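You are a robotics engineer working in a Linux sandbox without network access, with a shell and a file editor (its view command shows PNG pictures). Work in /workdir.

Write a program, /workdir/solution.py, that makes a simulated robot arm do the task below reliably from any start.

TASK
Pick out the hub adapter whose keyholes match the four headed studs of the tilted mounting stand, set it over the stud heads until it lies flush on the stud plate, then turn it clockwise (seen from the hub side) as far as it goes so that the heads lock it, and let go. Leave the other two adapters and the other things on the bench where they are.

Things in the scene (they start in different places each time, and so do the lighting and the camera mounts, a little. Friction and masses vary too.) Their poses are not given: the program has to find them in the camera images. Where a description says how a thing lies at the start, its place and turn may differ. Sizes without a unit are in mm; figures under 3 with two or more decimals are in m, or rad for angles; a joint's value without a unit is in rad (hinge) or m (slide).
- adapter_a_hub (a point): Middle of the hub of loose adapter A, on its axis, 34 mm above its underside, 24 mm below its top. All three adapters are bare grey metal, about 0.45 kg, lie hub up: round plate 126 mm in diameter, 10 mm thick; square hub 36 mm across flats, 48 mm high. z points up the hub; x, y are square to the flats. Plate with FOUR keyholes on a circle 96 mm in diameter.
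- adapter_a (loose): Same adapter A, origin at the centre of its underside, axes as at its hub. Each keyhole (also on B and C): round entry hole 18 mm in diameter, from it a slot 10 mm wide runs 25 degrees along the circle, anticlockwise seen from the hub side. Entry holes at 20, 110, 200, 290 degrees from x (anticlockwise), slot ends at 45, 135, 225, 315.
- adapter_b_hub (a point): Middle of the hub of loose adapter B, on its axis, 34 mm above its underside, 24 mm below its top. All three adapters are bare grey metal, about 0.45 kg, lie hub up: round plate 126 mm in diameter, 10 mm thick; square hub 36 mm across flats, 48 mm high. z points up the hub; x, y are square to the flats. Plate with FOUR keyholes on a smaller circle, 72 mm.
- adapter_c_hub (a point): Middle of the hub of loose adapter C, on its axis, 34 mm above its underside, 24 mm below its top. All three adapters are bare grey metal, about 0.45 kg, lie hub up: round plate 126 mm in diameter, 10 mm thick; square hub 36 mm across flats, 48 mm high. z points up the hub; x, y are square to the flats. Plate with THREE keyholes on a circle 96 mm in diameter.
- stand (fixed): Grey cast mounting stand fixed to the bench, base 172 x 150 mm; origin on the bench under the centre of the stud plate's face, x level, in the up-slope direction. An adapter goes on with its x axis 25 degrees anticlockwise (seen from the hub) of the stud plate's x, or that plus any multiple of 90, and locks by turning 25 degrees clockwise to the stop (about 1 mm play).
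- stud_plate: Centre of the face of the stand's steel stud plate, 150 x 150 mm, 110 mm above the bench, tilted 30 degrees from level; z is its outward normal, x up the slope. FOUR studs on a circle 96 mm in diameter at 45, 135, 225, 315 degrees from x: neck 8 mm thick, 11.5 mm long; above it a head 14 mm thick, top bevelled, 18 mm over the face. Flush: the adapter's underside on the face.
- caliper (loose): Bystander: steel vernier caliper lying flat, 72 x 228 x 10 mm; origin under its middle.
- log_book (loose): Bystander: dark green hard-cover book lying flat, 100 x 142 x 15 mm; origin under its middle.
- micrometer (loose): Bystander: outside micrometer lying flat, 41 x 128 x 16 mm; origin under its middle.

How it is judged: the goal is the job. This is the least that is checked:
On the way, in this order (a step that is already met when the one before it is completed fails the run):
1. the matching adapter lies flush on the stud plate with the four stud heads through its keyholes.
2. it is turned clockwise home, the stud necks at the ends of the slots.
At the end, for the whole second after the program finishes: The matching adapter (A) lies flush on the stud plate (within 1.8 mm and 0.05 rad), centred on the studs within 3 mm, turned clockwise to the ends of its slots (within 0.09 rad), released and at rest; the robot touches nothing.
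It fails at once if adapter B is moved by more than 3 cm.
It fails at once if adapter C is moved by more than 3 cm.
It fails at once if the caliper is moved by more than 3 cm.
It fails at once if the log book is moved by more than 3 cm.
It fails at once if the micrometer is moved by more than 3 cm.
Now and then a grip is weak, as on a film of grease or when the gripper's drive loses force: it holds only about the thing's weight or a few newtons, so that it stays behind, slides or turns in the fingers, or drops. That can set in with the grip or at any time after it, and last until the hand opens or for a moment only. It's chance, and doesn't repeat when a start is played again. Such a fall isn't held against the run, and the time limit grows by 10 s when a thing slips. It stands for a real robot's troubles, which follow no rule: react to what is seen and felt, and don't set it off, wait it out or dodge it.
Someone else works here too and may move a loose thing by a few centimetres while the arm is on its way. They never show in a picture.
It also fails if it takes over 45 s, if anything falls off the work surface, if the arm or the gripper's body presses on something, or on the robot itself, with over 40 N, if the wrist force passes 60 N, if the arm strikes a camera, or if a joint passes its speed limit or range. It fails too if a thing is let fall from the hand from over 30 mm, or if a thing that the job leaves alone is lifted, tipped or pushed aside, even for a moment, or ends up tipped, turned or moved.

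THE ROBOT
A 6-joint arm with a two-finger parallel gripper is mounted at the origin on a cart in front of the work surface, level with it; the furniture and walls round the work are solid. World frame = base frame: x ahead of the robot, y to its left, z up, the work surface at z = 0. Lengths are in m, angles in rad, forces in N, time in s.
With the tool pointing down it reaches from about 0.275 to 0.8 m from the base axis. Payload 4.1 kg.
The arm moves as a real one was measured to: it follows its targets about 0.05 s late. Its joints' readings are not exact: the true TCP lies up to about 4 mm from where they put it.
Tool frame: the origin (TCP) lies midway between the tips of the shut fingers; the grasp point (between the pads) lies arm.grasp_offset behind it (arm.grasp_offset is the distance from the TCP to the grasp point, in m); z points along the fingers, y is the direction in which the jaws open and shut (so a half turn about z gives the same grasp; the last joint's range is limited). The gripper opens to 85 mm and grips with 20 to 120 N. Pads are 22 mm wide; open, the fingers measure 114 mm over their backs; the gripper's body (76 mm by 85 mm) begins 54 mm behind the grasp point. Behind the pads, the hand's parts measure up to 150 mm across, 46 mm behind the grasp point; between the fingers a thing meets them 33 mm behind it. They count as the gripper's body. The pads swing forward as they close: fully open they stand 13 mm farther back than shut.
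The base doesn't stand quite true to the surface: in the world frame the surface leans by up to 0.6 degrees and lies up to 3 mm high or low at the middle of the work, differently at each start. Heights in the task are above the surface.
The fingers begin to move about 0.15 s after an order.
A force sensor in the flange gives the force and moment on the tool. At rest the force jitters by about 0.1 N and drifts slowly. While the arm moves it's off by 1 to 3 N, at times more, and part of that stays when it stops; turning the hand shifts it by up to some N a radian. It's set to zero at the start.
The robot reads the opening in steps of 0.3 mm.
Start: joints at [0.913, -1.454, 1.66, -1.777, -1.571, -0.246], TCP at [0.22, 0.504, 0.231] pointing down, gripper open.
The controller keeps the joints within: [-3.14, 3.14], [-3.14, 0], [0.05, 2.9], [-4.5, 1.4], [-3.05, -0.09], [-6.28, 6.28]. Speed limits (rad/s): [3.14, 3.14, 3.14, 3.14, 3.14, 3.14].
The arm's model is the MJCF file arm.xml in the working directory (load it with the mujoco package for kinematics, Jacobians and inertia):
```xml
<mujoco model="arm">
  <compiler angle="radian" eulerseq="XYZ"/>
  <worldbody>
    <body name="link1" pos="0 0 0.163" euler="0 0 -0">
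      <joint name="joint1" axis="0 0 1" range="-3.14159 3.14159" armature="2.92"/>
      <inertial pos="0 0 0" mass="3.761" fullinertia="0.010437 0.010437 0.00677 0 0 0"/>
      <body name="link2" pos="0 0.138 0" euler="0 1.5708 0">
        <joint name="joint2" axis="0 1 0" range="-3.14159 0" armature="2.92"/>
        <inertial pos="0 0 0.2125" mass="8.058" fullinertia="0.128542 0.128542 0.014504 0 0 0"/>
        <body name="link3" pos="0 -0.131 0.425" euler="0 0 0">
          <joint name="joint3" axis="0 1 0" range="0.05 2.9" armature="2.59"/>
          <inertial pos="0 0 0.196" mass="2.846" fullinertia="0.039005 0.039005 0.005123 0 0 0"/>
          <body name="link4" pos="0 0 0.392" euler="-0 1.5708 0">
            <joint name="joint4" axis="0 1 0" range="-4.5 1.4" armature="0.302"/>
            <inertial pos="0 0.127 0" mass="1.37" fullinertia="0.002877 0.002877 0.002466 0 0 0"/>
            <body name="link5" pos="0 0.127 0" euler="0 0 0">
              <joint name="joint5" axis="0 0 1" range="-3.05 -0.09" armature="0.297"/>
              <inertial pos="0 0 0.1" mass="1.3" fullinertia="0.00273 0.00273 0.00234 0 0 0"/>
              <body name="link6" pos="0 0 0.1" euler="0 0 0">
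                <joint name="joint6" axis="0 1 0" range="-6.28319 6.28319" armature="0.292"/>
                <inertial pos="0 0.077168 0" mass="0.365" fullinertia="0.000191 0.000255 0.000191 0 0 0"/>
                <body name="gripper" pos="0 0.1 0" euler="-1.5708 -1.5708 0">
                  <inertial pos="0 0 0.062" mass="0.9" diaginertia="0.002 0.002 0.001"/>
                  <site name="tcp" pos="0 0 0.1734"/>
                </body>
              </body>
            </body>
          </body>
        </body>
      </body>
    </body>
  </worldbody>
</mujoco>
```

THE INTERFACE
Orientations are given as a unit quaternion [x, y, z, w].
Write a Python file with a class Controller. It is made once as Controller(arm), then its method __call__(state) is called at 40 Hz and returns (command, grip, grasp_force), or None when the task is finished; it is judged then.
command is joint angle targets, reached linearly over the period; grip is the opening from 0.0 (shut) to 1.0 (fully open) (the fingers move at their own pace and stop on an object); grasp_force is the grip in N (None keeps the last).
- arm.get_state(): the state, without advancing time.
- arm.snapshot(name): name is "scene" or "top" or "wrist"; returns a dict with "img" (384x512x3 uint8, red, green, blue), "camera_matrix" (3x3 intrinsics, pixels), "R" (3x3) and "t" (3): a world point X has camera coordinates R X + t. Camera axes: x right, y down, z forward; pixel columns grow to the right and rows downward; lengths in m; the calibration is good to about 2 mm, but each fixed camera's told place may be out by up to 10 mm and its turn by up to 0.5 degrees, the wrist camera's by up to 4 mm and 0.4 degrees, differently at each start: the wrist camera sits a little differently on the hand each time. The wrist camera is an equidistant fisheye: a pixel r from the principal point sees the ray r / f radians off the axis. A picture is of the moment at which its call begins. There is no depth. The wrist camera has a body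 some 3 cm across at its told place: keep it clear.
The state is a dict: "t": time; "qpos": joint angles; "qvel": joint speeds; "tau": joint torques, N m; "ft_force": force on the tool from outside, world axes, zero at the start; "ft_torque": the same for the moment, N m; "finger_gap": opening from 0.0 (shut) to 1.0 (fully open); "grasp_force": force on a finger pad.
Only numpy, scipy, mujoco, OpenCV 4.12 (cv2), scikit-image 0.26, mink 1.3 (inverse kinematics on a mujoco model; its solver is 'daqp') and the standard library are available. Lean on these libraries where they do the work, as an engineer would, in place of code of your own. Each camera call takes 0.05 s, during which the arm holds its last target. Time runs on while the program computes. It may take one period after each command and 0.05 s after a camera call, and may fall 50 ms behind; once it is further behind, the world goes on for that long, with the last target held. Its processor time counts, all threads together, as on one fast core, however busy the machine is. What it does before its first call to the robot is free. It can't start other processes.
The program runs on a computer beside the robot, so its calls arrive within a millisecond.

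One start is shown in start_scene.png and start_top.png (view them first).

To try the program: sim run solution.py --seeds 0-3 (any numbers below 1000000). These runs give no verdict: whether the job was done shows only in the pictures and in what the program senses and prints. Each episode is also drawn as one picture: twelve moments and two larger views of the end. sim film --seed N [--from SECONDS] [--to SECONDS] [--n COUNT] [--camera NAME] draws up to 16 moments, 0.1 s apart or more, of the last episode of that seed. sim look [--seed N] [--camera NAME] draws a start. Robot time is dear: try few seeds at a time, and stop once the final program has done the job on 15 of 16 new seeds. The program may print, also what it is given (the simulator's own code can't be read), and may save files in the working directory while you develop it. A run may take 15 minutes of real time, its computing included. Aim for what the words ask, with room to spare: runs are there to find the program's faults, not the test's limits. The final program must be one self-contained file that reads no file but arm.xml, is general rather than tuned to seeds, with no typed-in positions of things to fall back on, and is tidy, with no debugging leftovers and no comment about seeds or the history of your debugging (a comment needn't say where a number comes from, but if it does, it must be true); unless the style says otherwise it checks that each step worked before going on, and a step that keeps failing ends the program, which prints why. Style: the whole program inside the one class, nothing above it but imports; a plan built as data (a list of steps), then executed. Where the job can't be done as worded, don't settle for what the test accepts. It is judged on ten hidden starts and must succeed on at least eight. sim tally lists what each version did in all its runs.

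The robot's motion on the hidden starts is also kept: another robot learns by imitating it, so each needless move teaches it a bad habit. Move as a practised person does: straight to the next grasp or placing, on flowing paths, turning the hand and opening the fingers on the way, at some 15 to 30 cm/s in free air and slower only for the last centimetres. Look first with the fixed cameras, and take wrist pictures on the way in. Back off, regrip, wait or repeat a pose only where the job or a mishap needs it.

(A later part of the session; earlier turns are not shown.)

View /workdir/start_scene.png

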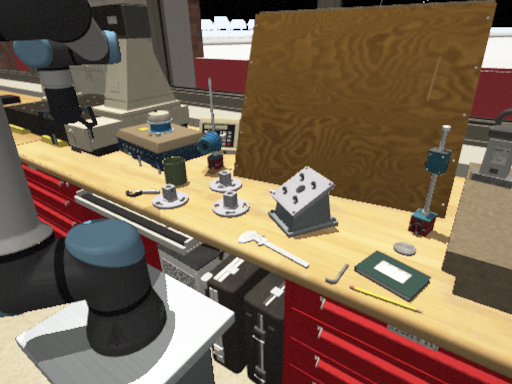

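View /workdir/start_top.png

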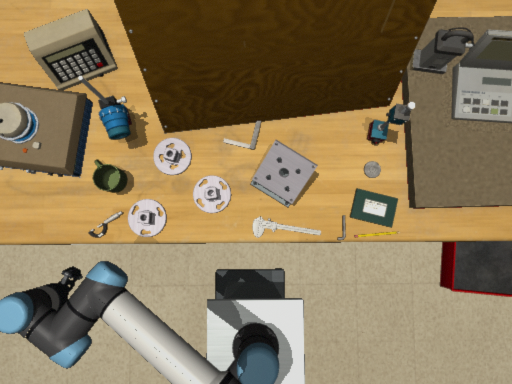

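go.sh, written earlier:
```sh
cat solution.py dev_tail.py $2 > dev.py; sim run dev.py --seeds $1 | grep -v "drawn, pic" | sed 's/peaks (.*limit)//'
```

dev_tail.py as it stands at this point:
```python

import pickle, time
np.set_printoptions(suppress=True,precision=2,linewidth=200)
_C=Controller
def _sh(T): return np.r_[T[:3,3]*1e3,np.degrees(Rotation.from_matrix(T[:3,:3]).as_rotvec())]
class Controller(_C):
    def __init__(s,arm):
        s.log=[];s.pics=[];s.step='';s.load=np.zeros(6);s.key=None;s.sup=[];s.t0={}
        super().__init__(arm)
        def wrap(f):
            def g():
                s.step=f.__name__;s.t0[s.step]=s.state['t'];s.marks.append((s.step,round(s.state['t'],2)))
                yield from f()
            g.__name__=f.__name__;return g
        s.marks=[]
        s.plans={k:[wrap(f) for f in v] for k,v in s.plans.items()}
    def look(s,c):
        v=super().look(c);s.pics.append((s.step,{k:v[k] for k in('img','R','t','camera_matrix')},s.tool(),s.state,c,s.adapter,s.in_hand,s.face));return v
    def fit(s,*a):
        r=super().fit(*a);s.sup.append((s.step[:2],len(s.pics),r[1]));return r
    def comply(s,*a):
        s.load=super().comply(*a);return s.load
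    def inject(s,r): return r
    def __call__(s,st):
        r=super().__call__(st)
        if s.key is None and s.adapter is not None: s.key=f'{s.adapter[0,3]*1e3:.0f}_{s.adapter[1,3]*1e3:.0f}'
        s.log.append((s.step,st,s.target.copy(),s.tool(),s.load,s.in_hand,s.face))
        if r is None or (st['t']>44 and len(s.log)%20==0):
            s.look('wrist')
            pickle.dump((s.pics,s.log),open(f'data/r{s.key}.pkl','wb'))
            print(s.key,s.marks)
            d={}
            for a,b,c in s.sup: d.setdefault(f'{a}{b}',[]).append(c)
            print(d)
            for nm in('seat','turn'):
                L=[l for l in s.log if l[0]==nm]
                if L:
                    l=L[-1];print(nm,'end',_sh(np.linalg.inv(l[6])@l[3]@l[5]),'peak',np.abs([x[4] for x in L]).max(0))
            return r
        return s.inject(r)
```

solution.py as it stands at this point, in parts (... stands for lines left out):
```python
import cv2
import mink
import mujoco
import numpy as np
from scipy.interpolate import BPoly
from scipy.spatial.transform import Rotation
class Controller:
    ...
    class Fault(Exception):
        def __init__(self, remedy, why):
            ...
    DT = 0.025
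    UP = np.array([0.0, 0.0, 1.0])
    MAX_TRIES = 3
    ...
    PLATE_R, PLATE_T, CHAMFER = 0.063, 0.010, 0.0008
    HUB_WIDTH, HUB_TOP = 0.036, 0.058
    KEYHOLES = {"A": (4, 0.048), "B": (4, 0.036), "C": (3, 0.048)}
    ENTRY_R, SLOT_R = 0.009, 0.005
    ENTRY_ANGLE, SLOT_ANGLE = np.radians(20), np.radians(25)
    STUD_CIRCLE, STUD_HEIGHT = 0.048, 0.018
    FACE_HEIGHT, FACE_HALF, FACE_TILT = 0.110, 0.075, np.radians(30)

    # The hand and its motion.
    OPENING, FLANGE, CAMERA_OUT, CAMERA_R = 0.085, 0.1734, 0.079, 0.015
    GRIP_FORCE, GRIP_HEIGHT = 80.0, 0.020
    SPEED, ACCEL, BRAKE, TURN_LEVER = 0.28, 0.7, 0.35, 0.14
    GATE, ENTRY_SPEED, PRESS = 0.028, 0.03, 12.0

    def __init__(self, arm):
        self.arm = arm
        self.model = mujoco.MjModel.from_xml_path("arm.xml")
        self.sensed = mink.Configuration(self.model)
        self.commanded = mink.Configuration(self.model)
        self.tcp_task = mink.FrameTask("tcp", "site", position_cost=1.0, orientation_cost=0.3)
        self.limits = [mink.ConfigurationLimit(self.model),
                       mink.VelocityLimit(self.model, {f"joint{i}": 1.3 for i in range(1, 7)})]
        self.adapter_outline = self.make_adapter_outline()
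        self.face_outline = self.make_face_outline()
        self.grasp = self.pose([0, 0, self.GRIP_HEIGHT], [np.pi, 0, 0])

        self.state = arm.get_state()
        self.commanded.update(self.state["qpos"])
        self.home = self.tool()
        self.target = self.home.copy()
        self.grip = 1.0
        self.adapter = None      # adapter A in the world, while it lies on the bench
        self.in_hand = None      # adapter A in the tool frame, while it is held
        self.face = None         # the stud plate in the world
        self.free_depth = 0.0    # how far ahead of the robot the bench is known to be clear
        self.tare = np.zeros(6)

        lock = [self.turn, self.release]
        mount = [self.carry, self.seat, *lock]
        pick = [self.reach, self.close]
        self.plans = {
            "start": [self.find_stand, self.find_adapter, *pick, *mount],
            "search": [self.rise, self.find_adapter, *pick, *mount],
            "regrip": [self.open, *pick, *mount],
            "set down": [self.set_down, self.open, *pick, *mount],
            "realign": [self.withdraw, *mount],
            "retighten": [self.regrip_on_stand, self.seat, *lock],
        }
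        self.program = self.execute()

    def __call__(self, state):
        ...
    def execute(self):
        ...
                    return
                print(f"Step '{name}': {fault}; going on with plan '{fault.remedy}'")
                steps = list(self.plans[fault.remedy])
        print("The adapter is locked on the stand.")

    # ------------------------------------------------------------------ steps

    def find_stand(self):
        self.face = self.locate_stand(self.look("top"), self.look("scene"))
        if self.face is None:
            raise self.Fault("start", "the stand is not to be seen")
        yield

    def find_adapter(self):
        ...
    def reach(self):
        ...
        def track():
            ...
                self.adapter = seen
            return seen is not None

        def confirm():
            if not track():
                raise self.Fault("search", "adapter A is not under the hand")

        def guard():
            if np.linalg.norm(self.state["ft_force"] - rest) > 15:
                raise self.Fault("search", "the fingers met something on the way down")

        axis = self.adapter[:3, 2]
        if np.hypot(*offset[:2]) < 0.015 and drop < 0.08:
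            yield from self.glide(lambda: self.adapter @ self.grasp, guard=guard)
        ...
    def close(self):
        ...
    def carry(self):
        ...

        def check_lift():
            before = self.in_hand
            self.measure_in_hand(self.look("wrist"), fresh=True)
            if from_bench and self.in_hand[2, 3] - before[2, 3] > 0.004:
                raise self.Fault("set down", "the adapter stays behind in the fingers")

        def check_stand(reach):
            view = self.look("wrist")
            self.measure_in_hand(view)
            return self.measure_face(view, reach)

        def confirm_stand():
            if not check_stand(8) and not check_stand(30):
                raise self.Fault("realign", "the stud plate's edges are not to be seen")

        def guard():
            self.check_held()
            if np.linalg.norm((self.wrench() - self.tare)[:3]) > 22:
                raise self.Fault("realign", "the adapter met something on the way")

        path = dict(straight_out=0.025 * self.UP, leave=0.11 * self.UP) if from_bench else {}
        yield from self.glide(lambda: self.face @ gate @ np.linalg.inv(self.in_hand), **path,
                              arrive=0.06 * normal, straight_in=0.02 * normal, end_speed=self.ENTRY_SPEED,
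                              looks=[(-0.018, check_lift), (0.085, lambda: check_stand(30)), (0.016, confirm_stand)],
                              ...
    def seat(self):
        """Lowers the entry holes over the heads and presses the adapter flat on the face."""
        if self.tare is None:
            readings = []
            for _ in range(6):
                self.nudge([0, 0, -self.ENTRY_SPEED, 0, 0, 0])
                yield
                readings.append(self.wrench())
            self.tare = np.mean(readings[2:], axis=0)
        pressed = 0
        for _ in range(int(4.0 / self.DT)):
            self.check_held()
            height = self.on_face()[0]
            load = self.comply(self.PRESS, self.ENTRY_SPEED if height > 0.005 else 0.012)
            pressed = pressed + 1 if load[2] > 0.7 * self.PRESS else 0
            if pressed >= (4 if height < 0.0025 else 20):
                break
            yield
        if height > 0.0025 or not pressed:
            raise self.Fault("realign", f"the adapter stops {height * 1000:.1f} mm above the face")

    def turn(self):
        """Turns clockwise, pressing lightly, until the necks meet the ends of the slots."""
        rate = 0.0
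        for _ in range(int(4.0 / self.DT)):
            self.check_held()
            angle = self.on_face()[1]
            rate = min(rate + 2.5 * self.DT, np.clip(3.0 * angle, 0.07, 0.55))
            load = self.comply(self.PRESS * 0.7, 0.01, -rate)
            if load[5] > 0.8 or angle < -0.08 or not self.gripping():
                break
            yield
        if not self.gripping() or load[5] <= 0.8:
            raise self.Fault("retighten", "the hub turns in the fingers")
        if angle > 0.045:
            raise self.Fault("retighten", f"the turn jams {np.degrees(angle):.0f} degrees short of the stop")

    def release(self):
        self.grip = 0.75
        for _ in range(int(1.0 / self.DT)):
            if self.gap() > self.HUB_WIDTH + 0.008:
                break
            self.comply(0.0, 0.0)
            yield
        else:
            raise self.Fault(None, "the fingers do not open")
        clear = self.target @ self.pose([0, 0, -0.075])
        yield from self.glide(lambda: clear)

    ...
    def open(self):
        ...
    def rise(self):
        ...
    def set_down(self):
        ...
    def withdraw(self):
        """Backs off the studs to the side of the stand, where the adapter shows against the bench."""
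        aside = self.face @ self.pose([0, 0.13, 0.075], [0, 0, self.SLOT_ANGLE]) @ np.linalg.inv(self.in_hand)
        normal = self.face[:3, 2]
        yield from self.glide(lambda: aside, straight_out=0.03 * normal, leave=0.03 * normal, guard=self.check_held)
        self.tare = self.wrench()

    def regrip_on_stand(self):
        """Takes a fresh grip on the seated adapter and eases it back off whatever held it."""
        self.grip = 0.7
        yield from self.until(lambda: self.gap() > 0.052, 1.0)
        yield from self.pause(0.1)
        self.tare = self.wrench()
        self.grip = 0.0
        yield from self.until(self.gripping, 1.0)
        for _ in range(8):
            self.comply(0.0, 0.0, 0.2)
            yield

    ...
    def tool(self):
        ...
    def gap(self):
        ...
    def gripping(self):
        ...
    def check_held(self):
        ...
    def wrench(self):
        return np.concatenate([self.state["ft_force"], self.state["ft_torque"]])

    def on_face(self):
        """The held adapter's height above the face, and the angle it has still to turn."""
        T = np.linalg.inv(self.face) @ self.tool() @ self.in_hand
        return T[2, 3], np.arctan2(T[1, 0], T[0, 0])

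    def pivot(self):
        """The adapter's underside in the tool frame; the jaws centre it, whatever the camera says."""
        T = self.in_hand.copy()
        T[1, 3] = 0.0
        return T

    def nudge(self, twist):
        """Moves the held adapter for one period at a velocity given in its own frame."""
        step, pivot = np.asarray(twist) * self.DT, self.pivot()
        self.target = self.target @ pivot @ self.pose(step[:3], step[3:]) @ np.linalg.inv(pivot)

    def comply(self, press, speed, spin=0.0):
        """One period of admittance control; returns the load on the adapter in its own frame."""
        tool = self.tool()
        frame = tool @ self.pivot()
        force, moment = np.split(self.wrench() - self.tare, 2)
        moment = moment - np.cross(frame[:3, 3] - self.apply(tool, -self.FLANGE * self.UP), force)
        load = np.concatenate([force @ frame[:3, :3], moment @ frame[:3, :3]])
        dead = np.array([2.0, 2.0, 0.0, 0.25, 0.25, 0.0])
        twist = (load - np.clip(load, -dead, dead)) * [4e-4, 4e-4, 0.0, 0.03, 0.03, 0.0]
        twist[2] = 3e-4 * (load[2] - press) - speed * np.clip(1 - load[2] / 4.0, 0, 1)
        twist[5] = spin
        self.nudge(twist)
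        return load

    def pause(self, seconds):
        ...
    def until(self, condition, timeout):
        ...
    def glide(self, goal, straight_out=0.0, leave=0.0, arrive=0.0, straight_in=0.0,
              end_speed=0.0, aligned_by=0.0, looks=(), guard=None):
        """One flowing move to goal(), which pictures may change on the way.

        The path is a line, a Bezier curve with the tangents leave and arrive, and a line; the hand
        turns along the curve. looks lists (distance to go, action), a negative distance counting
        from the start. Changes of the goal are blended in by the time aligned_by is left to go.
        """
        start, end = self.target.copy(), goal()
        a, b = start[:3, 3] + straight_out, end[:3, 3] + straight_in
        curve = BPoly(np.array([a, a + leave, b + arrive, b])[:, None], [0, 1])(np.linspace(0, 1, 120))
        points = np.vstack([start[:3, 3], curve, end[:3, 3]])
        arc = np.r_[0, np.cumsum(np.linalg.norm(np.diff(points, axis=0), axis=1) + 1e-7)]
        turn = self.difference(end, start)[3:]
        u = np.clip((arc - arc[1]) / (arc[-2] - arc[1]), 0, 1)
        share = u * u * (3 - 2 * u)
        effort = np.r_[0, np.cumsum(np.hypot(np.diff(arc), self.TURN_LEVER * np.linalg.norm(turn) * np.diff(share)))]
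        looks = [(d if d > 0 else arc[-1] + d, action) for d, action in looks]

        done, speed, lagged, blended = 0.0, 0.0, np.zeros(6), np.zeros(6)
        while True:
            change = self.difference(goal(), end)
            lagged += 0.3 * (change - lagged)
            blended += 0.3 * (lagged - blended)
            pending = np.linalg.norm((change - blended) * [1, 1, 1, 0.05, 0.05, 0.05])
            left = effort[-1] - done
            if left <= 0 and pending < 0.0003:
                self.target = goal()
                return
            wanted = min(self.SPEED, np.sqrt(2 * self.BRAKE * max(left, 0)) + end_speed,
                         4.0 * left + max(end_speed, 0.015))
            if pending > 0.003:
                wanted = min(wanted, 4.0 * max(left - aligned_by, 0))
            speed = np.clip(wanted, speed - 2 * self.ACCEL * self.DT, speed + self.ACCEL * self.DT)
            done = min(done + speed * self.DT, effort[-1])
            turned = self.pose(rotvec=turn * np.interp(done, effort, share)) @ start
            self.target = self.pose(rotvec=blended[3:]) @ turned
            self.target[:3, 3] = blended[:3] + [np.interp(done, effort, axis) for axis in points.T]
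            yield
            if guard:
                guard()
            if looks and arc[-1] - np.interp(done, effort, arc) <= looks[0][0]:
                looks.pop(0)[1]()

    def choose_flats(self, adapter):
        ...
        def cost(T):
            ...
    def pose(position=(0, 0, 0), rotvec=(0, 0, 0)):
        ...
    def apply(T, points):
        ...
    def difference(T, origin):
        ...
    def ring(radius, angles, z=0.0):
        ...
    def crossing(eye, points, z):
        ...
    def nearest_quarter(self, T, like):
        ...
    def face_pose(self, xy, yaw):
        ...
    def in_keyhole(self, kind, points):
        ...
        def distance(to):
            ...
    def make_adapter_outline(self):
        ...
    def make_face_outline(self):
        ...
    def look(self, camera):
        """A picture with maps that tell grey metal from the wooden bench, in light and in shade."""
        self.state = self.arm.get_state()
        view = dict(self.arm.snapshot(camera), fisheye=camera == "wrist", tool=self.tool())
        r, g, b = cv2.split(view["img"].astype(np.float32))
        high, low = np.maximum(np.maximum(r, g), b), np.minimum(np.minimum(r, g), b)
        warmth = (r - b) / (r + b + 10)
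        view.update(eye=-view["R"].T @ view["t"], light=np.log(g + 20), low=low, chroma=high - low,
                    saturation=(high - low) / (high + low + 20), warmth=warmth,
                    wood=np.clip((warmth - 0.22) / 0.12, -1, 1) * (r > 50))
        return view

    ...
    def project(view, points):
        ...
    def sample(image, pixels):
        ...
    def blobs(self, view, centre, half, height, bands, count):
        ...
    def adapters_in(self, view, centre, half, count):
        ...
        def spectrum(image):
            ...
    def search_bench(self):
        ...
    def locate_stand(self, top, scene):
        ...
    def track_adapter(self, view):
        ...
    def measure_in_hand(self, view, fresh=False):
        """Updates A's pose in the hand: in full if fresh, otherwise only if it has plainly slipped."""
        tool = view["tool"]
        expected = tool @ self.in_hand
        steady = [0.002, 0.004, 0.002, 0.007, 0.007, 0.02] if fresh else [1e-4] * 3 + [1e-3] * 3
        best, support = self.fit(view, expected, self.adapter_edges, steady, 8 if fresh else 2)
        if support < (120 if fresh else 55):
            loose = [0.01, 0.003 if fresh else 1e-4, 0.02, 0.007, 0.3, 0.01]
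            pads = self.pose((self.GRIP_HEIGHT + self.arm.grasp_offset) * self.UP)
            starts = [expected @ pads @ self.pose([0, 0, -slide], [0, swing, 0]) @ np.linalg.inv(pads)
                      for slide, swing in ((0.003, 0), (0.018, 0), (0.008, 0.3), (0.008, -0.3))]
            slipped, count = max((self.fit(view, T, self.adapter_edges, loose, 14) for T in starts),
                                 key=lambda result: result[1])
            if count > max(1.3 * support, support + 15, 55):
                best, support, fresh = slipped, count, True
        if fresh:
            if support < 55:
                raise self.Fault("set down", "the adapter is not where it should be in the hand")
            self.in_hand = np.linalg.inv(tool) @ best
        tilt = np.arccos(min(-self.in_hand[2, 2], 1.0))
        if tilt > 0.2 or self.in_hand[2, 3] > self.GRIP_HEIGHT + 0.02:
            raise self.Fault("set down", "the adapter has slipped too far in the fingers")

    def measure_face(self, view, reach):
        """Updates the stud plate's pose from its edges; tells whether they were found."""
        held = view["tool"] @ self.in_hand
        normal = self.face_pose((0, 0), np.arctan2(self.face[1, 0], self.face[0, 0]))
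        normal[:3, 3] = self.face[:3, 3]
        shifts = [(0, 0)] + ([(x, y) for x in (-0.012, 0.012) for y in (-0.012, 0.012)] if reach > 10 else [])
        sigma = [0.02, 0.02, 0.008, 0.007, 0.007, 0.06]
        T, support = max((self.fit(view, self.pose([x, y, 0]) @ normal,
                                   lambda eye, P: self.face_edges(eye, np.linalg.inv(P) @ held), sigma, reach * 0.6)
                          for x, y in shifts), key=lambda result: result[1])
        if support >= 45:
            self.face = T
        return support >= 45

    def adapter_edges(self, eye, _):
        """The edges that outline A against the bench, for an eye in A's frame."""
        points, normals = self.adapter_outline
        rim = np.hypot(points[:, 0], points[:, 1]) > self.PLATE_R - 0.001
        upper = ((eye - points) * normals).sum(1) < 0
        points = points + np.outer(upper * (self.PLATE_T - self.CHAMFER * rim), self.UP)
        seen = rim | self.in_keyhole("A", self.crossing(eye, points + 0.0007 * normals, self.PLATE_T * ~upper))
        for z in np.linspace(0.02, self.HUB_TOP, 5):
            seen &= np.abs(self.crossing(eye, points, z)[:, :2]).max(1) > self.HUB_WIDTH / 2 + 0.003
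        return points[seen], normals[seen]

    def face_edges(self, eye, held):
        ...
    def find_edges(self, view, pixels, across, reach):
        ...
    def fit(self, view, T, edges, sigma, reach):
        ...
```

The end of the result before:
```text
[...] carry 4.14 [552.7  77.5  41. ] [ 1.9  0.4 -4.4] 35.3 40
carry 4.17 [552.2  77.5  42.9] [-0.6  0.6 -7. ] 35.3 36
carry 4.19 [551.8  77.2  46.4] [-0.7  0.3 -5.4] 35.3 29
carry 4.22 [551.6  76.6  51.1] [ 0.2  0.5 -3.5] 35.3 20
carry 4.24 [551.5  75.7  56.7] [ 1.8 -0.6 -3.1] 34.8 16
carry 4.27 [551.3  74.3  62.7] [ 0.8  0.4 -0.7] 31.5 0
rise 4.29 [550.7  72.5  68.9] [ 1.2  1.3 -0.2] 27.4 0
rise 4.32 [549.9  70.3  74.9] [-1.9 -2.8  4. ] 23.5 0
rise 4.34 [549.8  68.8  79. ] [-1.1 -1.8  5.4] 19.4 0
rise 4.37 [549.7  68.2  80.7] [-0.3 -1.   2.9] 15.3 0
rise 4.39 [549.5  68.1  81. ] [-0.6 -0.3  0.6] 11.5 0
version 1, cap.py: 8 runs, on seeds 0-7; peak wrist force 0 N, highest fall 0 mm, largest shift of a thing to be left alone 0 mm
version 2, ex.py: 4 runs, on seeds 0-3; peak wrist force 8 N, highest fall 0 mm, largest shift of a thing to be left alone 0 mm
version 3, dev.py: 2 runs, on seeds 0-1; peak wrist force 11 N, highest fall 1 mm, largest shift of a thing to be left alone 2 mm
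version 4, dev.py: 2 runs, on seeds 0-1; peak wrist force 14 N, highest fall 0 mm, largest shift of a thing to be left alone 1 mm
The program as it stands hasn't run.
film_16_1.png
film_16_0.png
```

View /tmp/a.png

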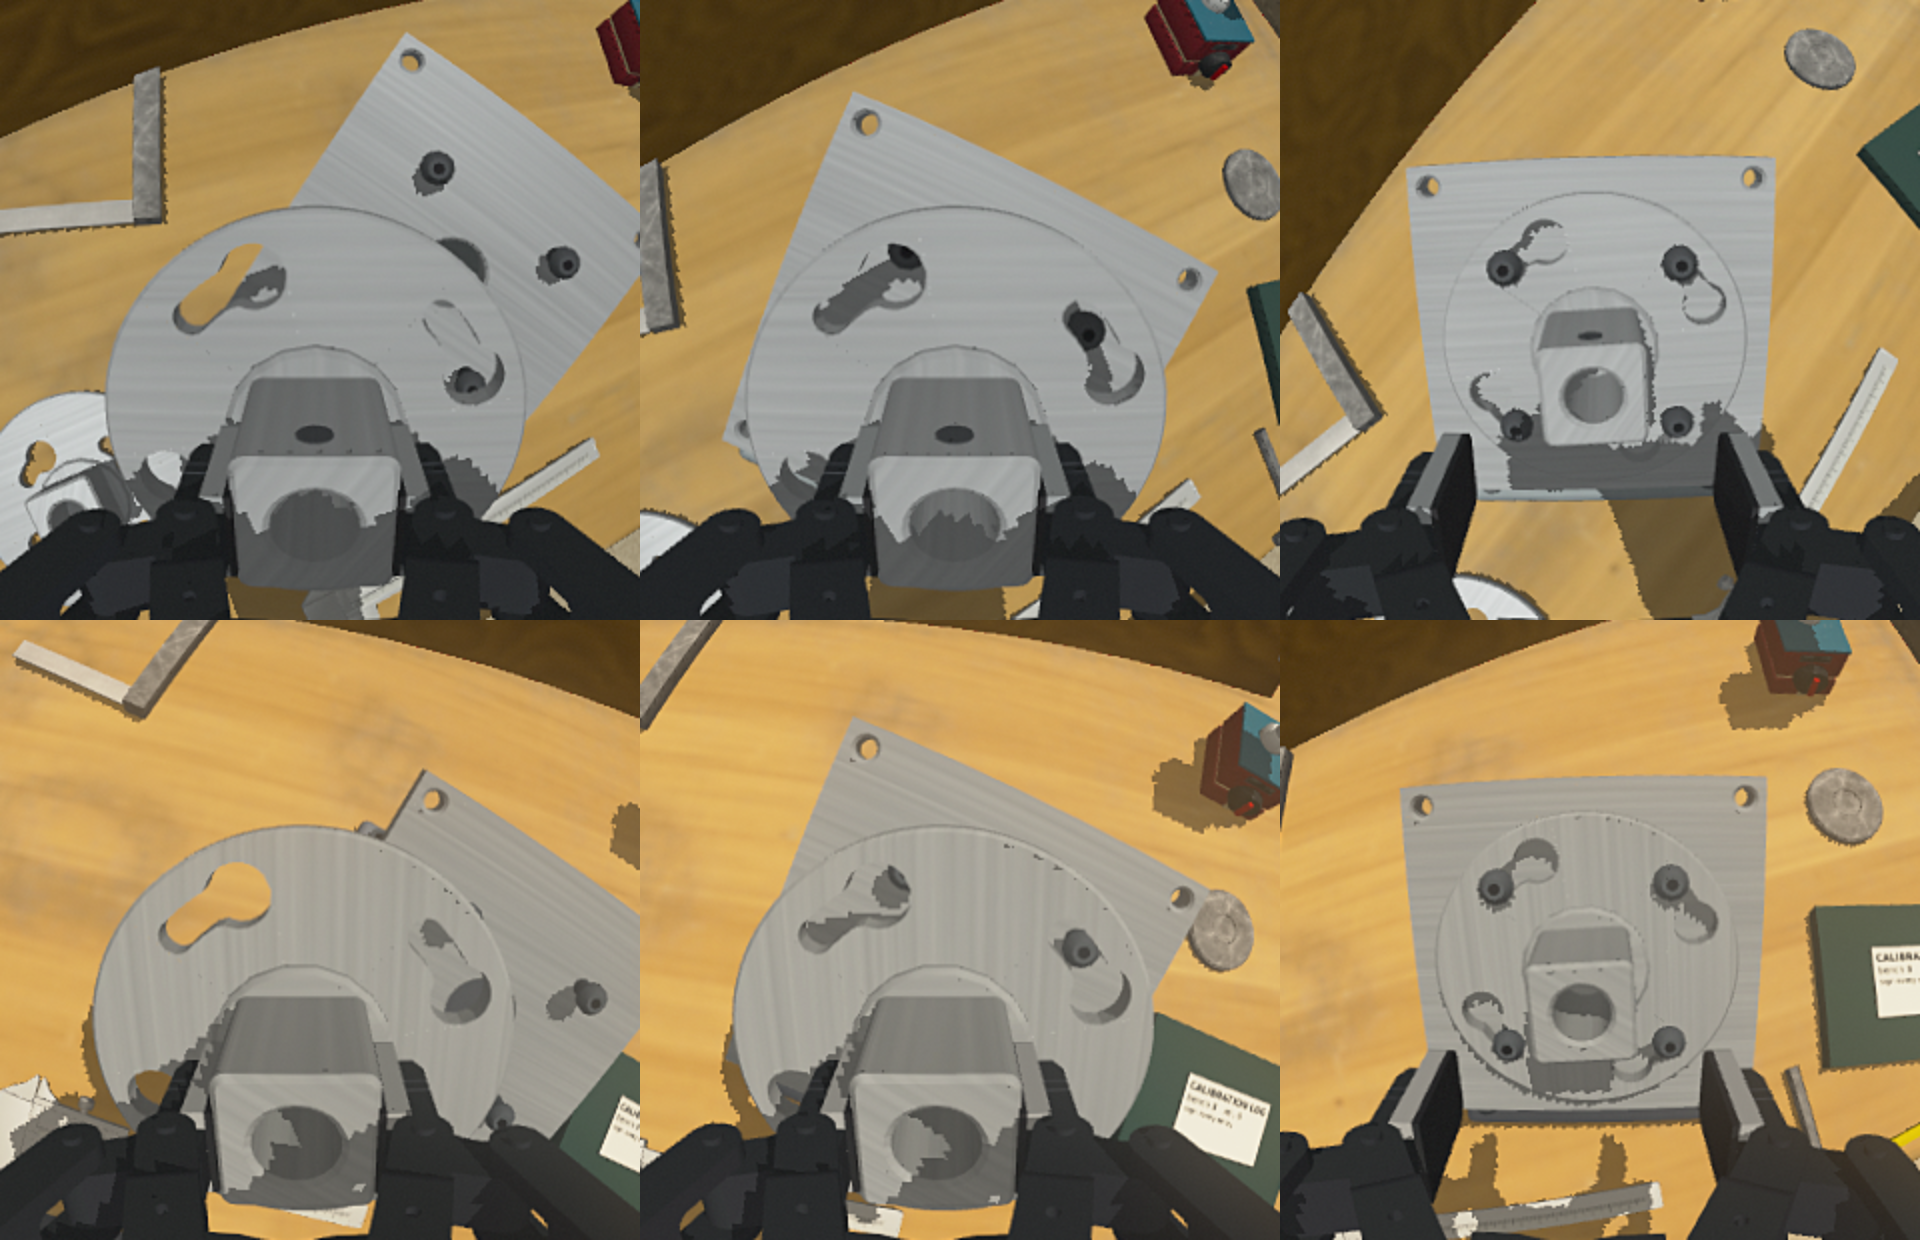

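```bash
cd /workdir; cat > off.py <<'E'
import pickle,glob,numpy as np,cv2,time
from scipy.spatial.transform import Rotation
import solution
np.set_printoptions(suppress=True,precision=2,linewidth=200)
def sh(T): return np.r_[T[:3,3]*1e3,np.degrees(Rotation.from_matrix(T[:3,:3]).as_rotvec())]
class Arm:
    grasp_offset=.0187
    def __init__(s): s.st=pickle.load(open('data/s000.pkl','rb'))['state']
    def get_state(s): return s.st
    def snapshot(s,n): return s.v
arm=Arm();c=solution.Controller(arm)
def view(v,st,cam='wrist'):
    arm.v=v;arm.st=st;return c.look(cam)
E
cat > t5.py <<'E'
from off import *
ims=[]
for f in sorted(glob.glob('data/e*')):
    pics,log,info=pickle.load(open(f,'rb'))
    for i in (0,1,3):
        v=view(pics[i][1],pics[i][3]);ys=np.arange(-.009,.009,.00025);o=[]
        for s in(-1,1):
            P=np.stack(np.broadcast_arrays(np.linspace(-.008,.008,12)[:,None],s*(.0425+ys[None]),-.013),-1)
            L=c.sample(v['light'],c.project(v,c.apply(v['tool'],P)))
            d=np.diff(np.median(np.minimum(L,np.log(90)),0));k=d.argmin();o.append(s*(ys[k]+.000125))
        print(f,i,np.array(o)*1e3,np.mean(o)*1e3)
    im=cv2.resize(v['img'][200:330,120:400],None,fx=3,fy=3)
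    for s in (-1,1):
      for x in(-.011,.011): cv2.circle(im,tuple(((c.project(v,c.apply(v['tool'],np.array([x,s*.0425,-.013])))-[120,200]+.33)*3).astype(int).tolist()),2,(255,0,0),-1)
    ims.append(im)
pics,log=pickle.load(open('data/r478_241.pkl','rb'))
for i in(5,6):
    v=view(pics[i][1],pics[i][3]);A=pics[5][5];print(pics[i][0],sh(A),sh(pics[7][6]))
    g=np.stack(np.broadcast_arrays(A[0,3]+np.arange(.15,0.02,-1/3000)[:390,None],A[1,3]+np.arange(.16,-.14,-1/3000)[None,:840],A[2,3]+.008),-1)
    ims.append(cv2.remap(v['img'],c.project(v,g).astype('f4'),None,1))
cv2.imwrite('/tmp/a.png',np.vstack([np.hstack(ims[i:i+2]) for i in(0,2,4)])[...,::-1])
E
python t5.py
```

View /tmp/a.png

```text
data/e475_310.pkl 0 [-0.13  0.38] 0.1250000000000001
data/e475_310.pkl 1 [0.12 0.38] 0.2500000000000002
data/e475_310.pkl 3 [-0.38  0.38] 0.0
data/e478_241.pkl 0 [-0.38  1.63] 0.6250000000000006
data/e478_241.pkl 1 [-0.13  1.63] 0.7500000000000007
data/e478_241.pkl 3 [-0.13  1.63] 0.7500000000000007
data/e547_91.pkl 0 [-3.88 -2.37] -3.1250000000000027
data/e547_91.pkl 1 [-3.88 -2.37] -3.1250000000000027
data/e547_91.pkl 3 [-3.88 -2.37] -3.1250000000000027
data/e568_175.pkl 0 [-1.63  0.63] -0.5000000000000004
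data/e568_175.pkl 1 [-1.38  0.63] -0.3750000000000004
data/e568_175.pkl 3 [-1.63  0.63] -0.5000000000000004
close [471.51 237.34   5.87   0.39  -0.29  47.52] [  -0.12    0.81   20.18 -179.99    0.05    0.26]
carry [471.51 237.34   5.87   0.39  -0.29  47.52] [  -0.12    0.81   20.18 -179.99    0.05    0.26]
```

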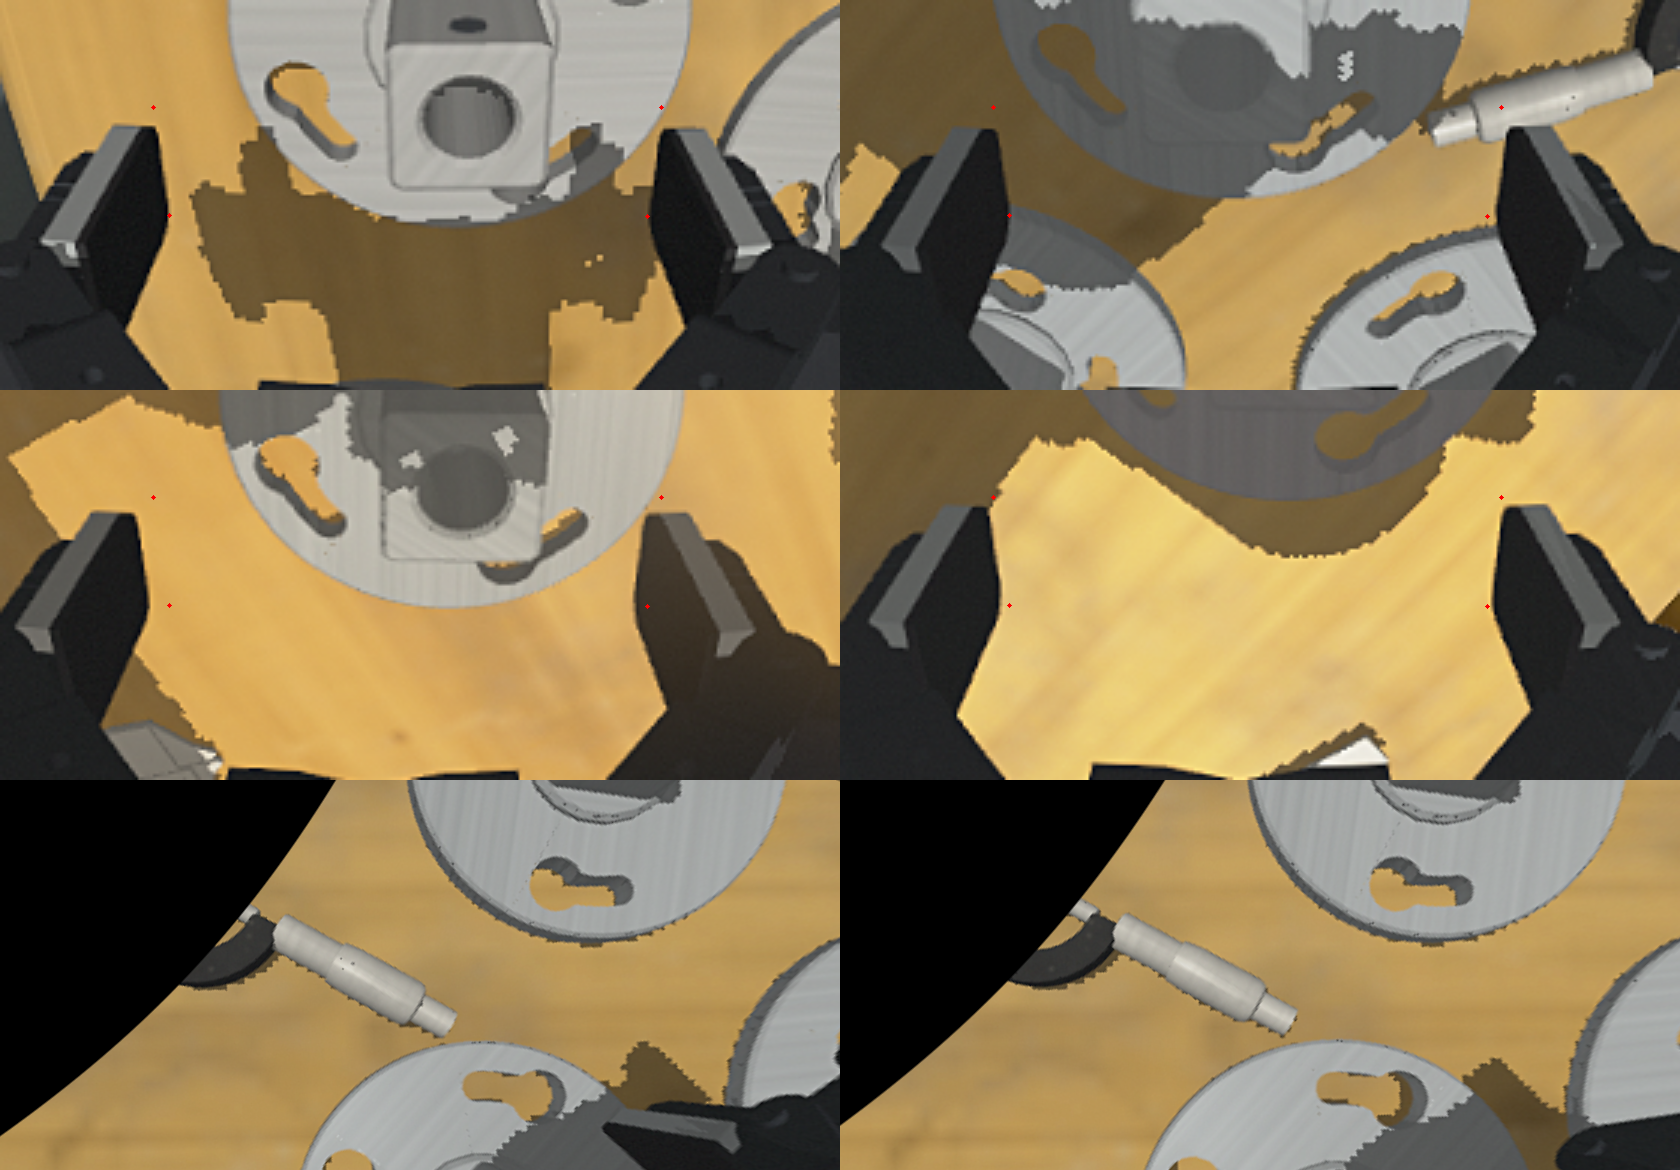

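```bash
cd /workdir; python - <<'E'
s=open('solution.py').read()
def rep(a,b):
    global s
    assert s.count(a)==1,a
    s=s.replace(a,b)
def between(a,b,new):
    global s
    i=s.index(a);j=s.index(b,i);s=s[:i]+new+s[j:]
rep("        self.tare = np.zeros(6)\n","        self.camera_shift = 0.0  # the wrist camera's mounting error along the jaws\n        self.tare = np.zeros(6)\n")
rep('"start": [self.find_stand,','"start": [self.calibrate, self.find_stand,')
rep('''    def find_stand(self):
''','''    def calibrate(self):
        """Measures the wrist camera's sideways error on the open pads, so that closing won't shove the adapter."""
        view = self.look("wrist")
        across, shifts = np.arange(-0.009, 0.009, 0.00025), []
        for side in (-1, 1):
            tip = np.stack(np.broadcast_arrays(np.linspace(-0.008, 0.008, 12)[:, None],
                                               side * (self.OPENING / 2 + across), -self.PAD_SWING), -1)
            light = self.sample(view["light"], self.project(view, self.apply(view["tool"], tip)))
            edge = np.diff(np.median(np.minimum(light, np.log(90)), axis=0)).argmin()
            shifts.append(side * across[edge:edge + 2].mean())
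        if abs(shifts[0] - shifts[1]) < 0.005:
            self.camera_shift += np.mean(shifts)
        yield

    def find_stand(self):
''')
rep("    OPENING, FLANGE, CAMERA_OUT, CAMERA_R = 0.085, 0.1734, 0.079, 0.015\n","    OPENING, PAD_SWING, FLANGE = 0.085, 0.013, 0.1734\n    CAMERA_OUT, CAMERA_R = 0.079, 0.015\n")
rep('''tool=self.tool())
''','''tool=self.tool())
        if camera == "wrist":
            view["t"] = view["t"] + self.camera_shift * view["R"] @ view["tool"][:3, 1]
''')
between("    def pivot(self):","    def nudge","")
rep('''        step, pivot = np.asarray(twist) * self.DT, self.pivot()
        self.target = self.target @ pivot @ self.pose(step[:3], step[3:]) @ np.linalg.inv(pivot)''','''        step = np.asarray(twist) * self.DT
        self.target = self.target @ self.in_hand @ self.pose(step[:3], step[3:]) @ np.linalg.inv(self.in_hand)''')
rep("tool @ self.pivot()","tool @ self.in_hand")
between("        def check_stand(reach):","        def guard():\n            self.check_held",'''        def check_both():
            view = self.look("wrist")
            self.measure_in_hand(view)
            self.measure_face(view, rough=True)

        def confirm_stand():
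            view = self.look("wrist")
            if not (self.measure_face(view) or self.measure_face(view, rough=True)):
                raise self.Fault("realign", "the stud plate's edges are not to be seen")

''')
rep("(0.085, lambda: check_stand(30))","(0.08, check_both)")
between("    def measure_face(","    def adapter_edges",'''    def measure_face(self, view, rough=False):
        """Updates the stud plate's pose from its edges; tells whether they were found."""
        held = view["tool"] @ self.in_hand
        start = self.face_pose(self.face[:2, 3], np.arctan2(self.face[1, 0], self.face[0, 0]))
        start[2, 3] = self.face[2, 3]
        shifts = [(0, 0)] + ([(x, y) for x in (-0.012, 0.012) for y in (-0.012, 0.012)] if rough else [])
        sigma = [0.02, 0.02, 0.008, 0.007, 0.007, 0.06]

        def edges(eye, T):
            return self.face_edges(eye, np.linalg.inv(T) @ held)

        T, support = max((self.fit(view, self.pose([x, y, 0]) @ start, edges, sigma, 18 if rough else 10)
                          for x, y in shifts), key=lambda result: result[1])
        if support >= 45:
            self.face = T
        return support >= 45

''')
between("    def turn(self):","    def release",'''    def turn(self):
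        """Turns clockwise, pressing lightly, until the necks meet the ends of the slots."""
        rate, stalled = 0.0, 0
        while True:
            self.check_held()
            angle = self.on_face()[1]
            load = self.load()
            if self.gap() > self.HUB_WIDTH + 0.003 or angle < -0.08:
                raise self.Fault("retighten", "the hub turns in the fingers")
            if load[5] > self.STOP_TORQUE and angle < 0.04:
                break
            stalled += load[5] > self.STOP_TORQUE
            if stalled * self.DT > 1.5:
                raise self.Fault("retighten", f"the turn jams {np.degrees(angle):.0f} degrees short of the stop")
            rate = min(rate + 2.5 * self.DT, np.clip(4.5 * angle, 0.08, 0.55),
                       max(0.6 * (1.3 * self.STOP_TORQUE - load[5]), -0.05))
            self.comply(load, 0.7 * self.PRESS, 0.01, -rate)
            yield
        if abs(self.gap() - self.HUB_WIDTH) > 0.002:
            raise self.Fault("retighten", "the hub is askew in the fingers")

''')
rep("GATE, ENTRY_SPEED, PRESS = 0.028, 0.03, 12.0","GATE, ENTRY_SPEED, PRESS, STOP_TORQUE = 0.028, 0.03, 12.0, 0.7")
between("    def comply(","        dead =",'''    def load(self):
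        """Force and moment on the held adapter, in its own frame."""
        tool = self.tool()
        frame = tool @ self.in_hand
        force, moment = np.split(self.wrench() - self.tare, 2)
        moment = moment - np.cross(frame[:3, 3] - self.apply(tool, -self.FLANGE * self.UP), force)
        return np.r_[force @ frame[:3, :3], moment @ frame[:3, :3]]

    def comply(self, load, press, speed, spin=0.0):
        """One period of admittance control: sinks at speed until it presses, giving way sideways and in tilt."""
''')
rep("        self.nudge(twist)\n        return load\n","        self.nudge(twist)\n")
rep('''            height = self.on_face()[0]
            load = self.comply(self.PRESS, self.ENTRY_SPEED if height > 0.005 else 0.012)''','''            height, load = self.on_face()[0], self.load()
            self.comply(load, self.PRESS, self.ENTRY_SPEED if height > 0.005 else 0.01)''')
rep("self.comply(0.0, 0.0)\n","self.comply(self.load(), 0.0, 0.0)\n")
rep("self.comply(0.0, 0.0, 0.2)","self.comply(self.load(), 0.0, 0.0, 0.2 * (self.on_face()[1] < self.SLOT_ANGLE))")
rep("4.0 * left + max(end_speed, 0.015))","5.0 * left + max(end_speed, 0.025))")
rep("self.pose([0, 0.13, 0.075]","self.pose([-0.04, 0.12, 0.075]")
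open('solution.py','w').write(s)
d=open('dev_tail.py').read()
d=d.replace("s.load=np.zeros(6)","s.ld=np.zeros(6)").replace("s.load=super().comply(*a);return s.load","s.ld=a[0];super().comply(*a)").replace("s.tool(),s.load,","s.tool(),s.ld,").replace("print(s.key,s.marks)","print(s.key,' '.join(f'{a}:{b}' for a,b in s.marks),'shift',round(s.camera_shift*1e3,1),None if s.in_hand is None else _sh(s.in_hand)[:3])")
open('dev_tail.py','w').write(d)
E
cat > t6.py <<'E'
from off import *
rng=np.random.default_rng(0);res=[]
rim=np.vstack([c.ring(.063,np.arange(0,6.28,.2),z) for z in(0,.01)])
hand=np.array([[x,y,z] for x in(-.038,.038) for y in(-.075,.075) for z in(-.065,-.13)]+[[.094,0,-.142]]+[[x,y,-.013] for x in(-.011,.011) for y in(-.057,.057)])
st0=arm.st
for it in range(250):
    A=c.pose([rng.uniform(.40,.65),rng.uniform(-.03,.35),0],[0,0,rng.uniform(0,6.3)])
    F=c.face_pose([rng.uniform(.48,.63),rng.uniform(-.25,-.06)],np.radians(rng.uniform(-55,-10)))
    if np.linalg.norm((A-F)[:2,3])<.195: continue
    c.face=F;c.target=c.home.copy();c.free_depth=max(A[0,3],rng.uniform(.5,.65))+.063;c.state=dict(st0,finger_gap=.42);c.tare=np.zeros(6)
    c.adapter=A;c.look=lambda n:None;c.track_adapter=lambda v:c.adapter;c.measure_in_hand=lambda *a,**k:None;c.measure_face=lambda *a,**k:True
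    T1=[c.target.copy() for _ in c.reach()];c.in_hand=np.linalg.inv(c.grasp);T2=[c.target.copy() for _ in c.carry()]
    def board(P): return (.715+(.3-P[:,1])*.118-P[:,0]).min()
    b=min(board(c.apply(T,hand)) for T in T1+T2)
    s=1;hub=1;rh=1
    for T in T2:
        P=c.apply(T@c.in_hand,rim);L=c.apply(np.linalg.inv(F),P)
        s=min(s,np.linalg.norm(np.maximum(np.c_[np.abs(L[:,:2])-.075,L[:,2]],0),axis=1).min())
        low=P[P[:,2]<.063]
        if len(low): hub=min(hub,.15-.026-np.linalg.norm(low[:,:2]-A[:2,3],axis=1).max())
    for T in T1:
        P=c.apply(T,hand);low=P[P[:,2]<.065]
        if len(low): rh=min(rh,.15-.026-np.linalg.norm(low[:,:2]-A[:2,3],axis=1).max())
    res.append([b*1e3,s*1e3,hub*1e3,rh*1e3,len(T1)/40,len(T2)/40,max((T@c.in_hand)[2,3] for T in T2)*1e3])
res=np.array(res);print('board stand hub reachhub t1 t2 zmax');print(res.min(0),res.max(0))
E
python t6.py && bash go.sh 2-7
```

```text
board stand hub reachhub t1 t2 zmax
[-17.27   0.    42.13  65.95   1.85   1.62 169.24] [240.83  28.    56.08  65.95   3.4    3.08 169.47]
seed 2: ran (12.84 s, 0.07 s of it while the program computed)
  : {'wrist_N': 10.06, 'joint_speed': 0.25}; upsets: ['adapter_a was moved 19 mm at 1.5 s']
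  printed:
    Step 'carry': the adapter stays behind in the fingers; going on with plan 'set down'
    The adapter is locked on the stand.
    475_310 calibrate:0.0 find_stand:0.07 find_adapter:0.27 reach:0.27 close:2.67 carry:3.27 set_down:3.49 open:3.82 reach:4.22 close:4.54 carry:5.14 seat:7.92 turn:8.99 release:10.49 shift 0.0 [-0.05 -0.01 20.32]
    {'re5': [233], 're6': [237], 'cl7': [178], 'ca8': [164], 'op9': [175], 'cl10': [182], 'ca11': [161], 'ca12': [79, 102, 102, 102, 102, 45], 'ca13': [87]}
    seat end [-0.26  0.11  0.3   0.02  0.03 25.01] peak [ 1.9   0.58 10.65  0.13  0.19  0.02]
    turn end [-0.6   0.81  0.19  0.16 -0.05 -0.89] peak [ 4.97  4.04 10.7   0.39  0.41  0.56]
seed 3: ran (11.32 s)
  : {'wrist_N': 9.4, 'joint_speed': 0.37}; upsets: ['adapter_a was moved 25 mm at 1.5 s']
  printed:
    The adapter is locked on the stand.
    568_175 calibrate:0.0 find_stand:0.07 find_adapter:0.2 reach:0.2 close:3.25 carry:3.85 seat:6.4 turn:7.47 release:8.97 shift -0.4 [-0.15 -0.35 20.09]
    {'re5': [264], 're6': [246], 'cl7': [181], 'ca8': [155], 'ca9': [74, 91, 91, 91, 91, 91], 'ca10': [89]}
    seat end [-0.24  0.01  0.01  0.    0.03 25.  ] peak [ 3.05  1.23 14.07  0.12  0.14  0.02]
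    turn end [-0.12 -0.31 -0.05 -0.04 -0.06 -0.93] peak [ 2.28  3.72 11.27  0.25  0.38  0.63]
seed 4: ran (10.61 s, 0.06 s of it while the program computed)
  : {'wrist_N': 9.27, 'joint_speed': 0.4}
  printed:
    The adapter is locked on the stand.
    532_136 calibrate:0.0 find_stand:0.07 find_adapter:0.26 reach:0.26 close:3.03 carry:3.63 seat:5.66 turn:6.76 release:8.26 shift -0.4 [-0.06 -0.05 20.33]
    {'re5': [207], 're6': [230], 'cl7': [175], 'ca8': [152], 'ca9': [75, 110, 85, 56, 110, 110], 'ca10': [91]}
    seat end [-0.31  0.01 -0.32 -0.    0.03 25.02] peak [ 2.82  0.68 15.    0.44  0.1   0.07]
    turn end [-0.23 -0.31 -0.33 -0.31 -0.02 -0.9 ] peak [ 2.14  3.76 11.28  0.85  0.3   0.67]
seed 5: ran (11.05 s)
  : {'wrist_N': 10.48, 'joint_speed': 0.2}
  printed:
    The adapter is locked on the stand.
    523_298 calibrate:0.0 find_stand:0.07 find_adapter:0.2 reach:0.2 close:2.58 carry:3.17 seat:6.15 turn:7.28 release:8.7 shift 0.5 [-0.08  0.12 19.84]
    {'re5': [207], 're6': [233], 'cl7': [178], 'ca8': [152], 'ca9': [70, 94, 94, 43, 94, 94], 'ca10': [87]}
    seat end [-0.13  0.11 -0.34  0.01  0.01 25.01] peak [ 2.72  0.69 14.83  0.19  0.14  0.03]
    turn end [-0.03 -1.09 -0.21 -0.1   0.01 -0.52] peak [ 2.03  7.39 11.73  0.41  0.25  0.63]
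seed 6: ran (10.93 s, 0.06 s of it while the program computed)
  : {'wrist_N': 12.79, 'joint_speed': 0.17}
  printed:
    The adapter is locked on the stand.
    412_319 calibrate:0.0 find_stand:0.07 find_adapter:0.26 reach:0.26 close:2.33 carry:2.93 seat:5.93 turn:7.06 release:8.58 shift 0.6 [-0.01  0.06 20.25]
    {'re5': [231], 're6': [236], 'cl7': [179], 'ca8': [153], 'ca9': [81, 103, 103, 103, 103, 103], 'ca10': [86]}
    seat end [-0.02  0.01 -0.15 -0.02 -0.01 25.  ] peak [ 3.46  2.05 19.08  0.4   0.31  0.1 ]
    turn end [-0.04 -0.07 -0.04 -0.06  0.   -0.92] peak [ 3.05  2.32 13.69  0.32  0.3   0.68]
seed 7: ran (11.33 s, 0.08 s of it while the program computed)
  : {'wrist_N': 11.38, 'joint_speed': 0.3}
  printed:
    The adapter is locked on the stand.
    598_337 calibrate:0.0 find_stand:0.07 find_adapter:0.28 reach:0.28 close:2.83 carry:3.43 seat:6.33 turn:7.46 release:8.98 shift -1.6 [ 0.28  0.28 20.21]
    {'re5': [198], 're6': [233], 'cl7': [182], 'ca8': [156], 'ca9': [80, 91, 91, 44, 91, 91], 'ca10': [91]}
    seat end [-0.19  0.16 -0.16  0.02  0.01 25.02] peak [ 3.67  0.81 17.24  0.32  0.14  0.08]
    turn end [-0.21 -0.09 -0.12  0.2   0.02 -0.97] peak [ 2.89  4.34 12.87  0.46  0.33  0.66]
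6 run
```

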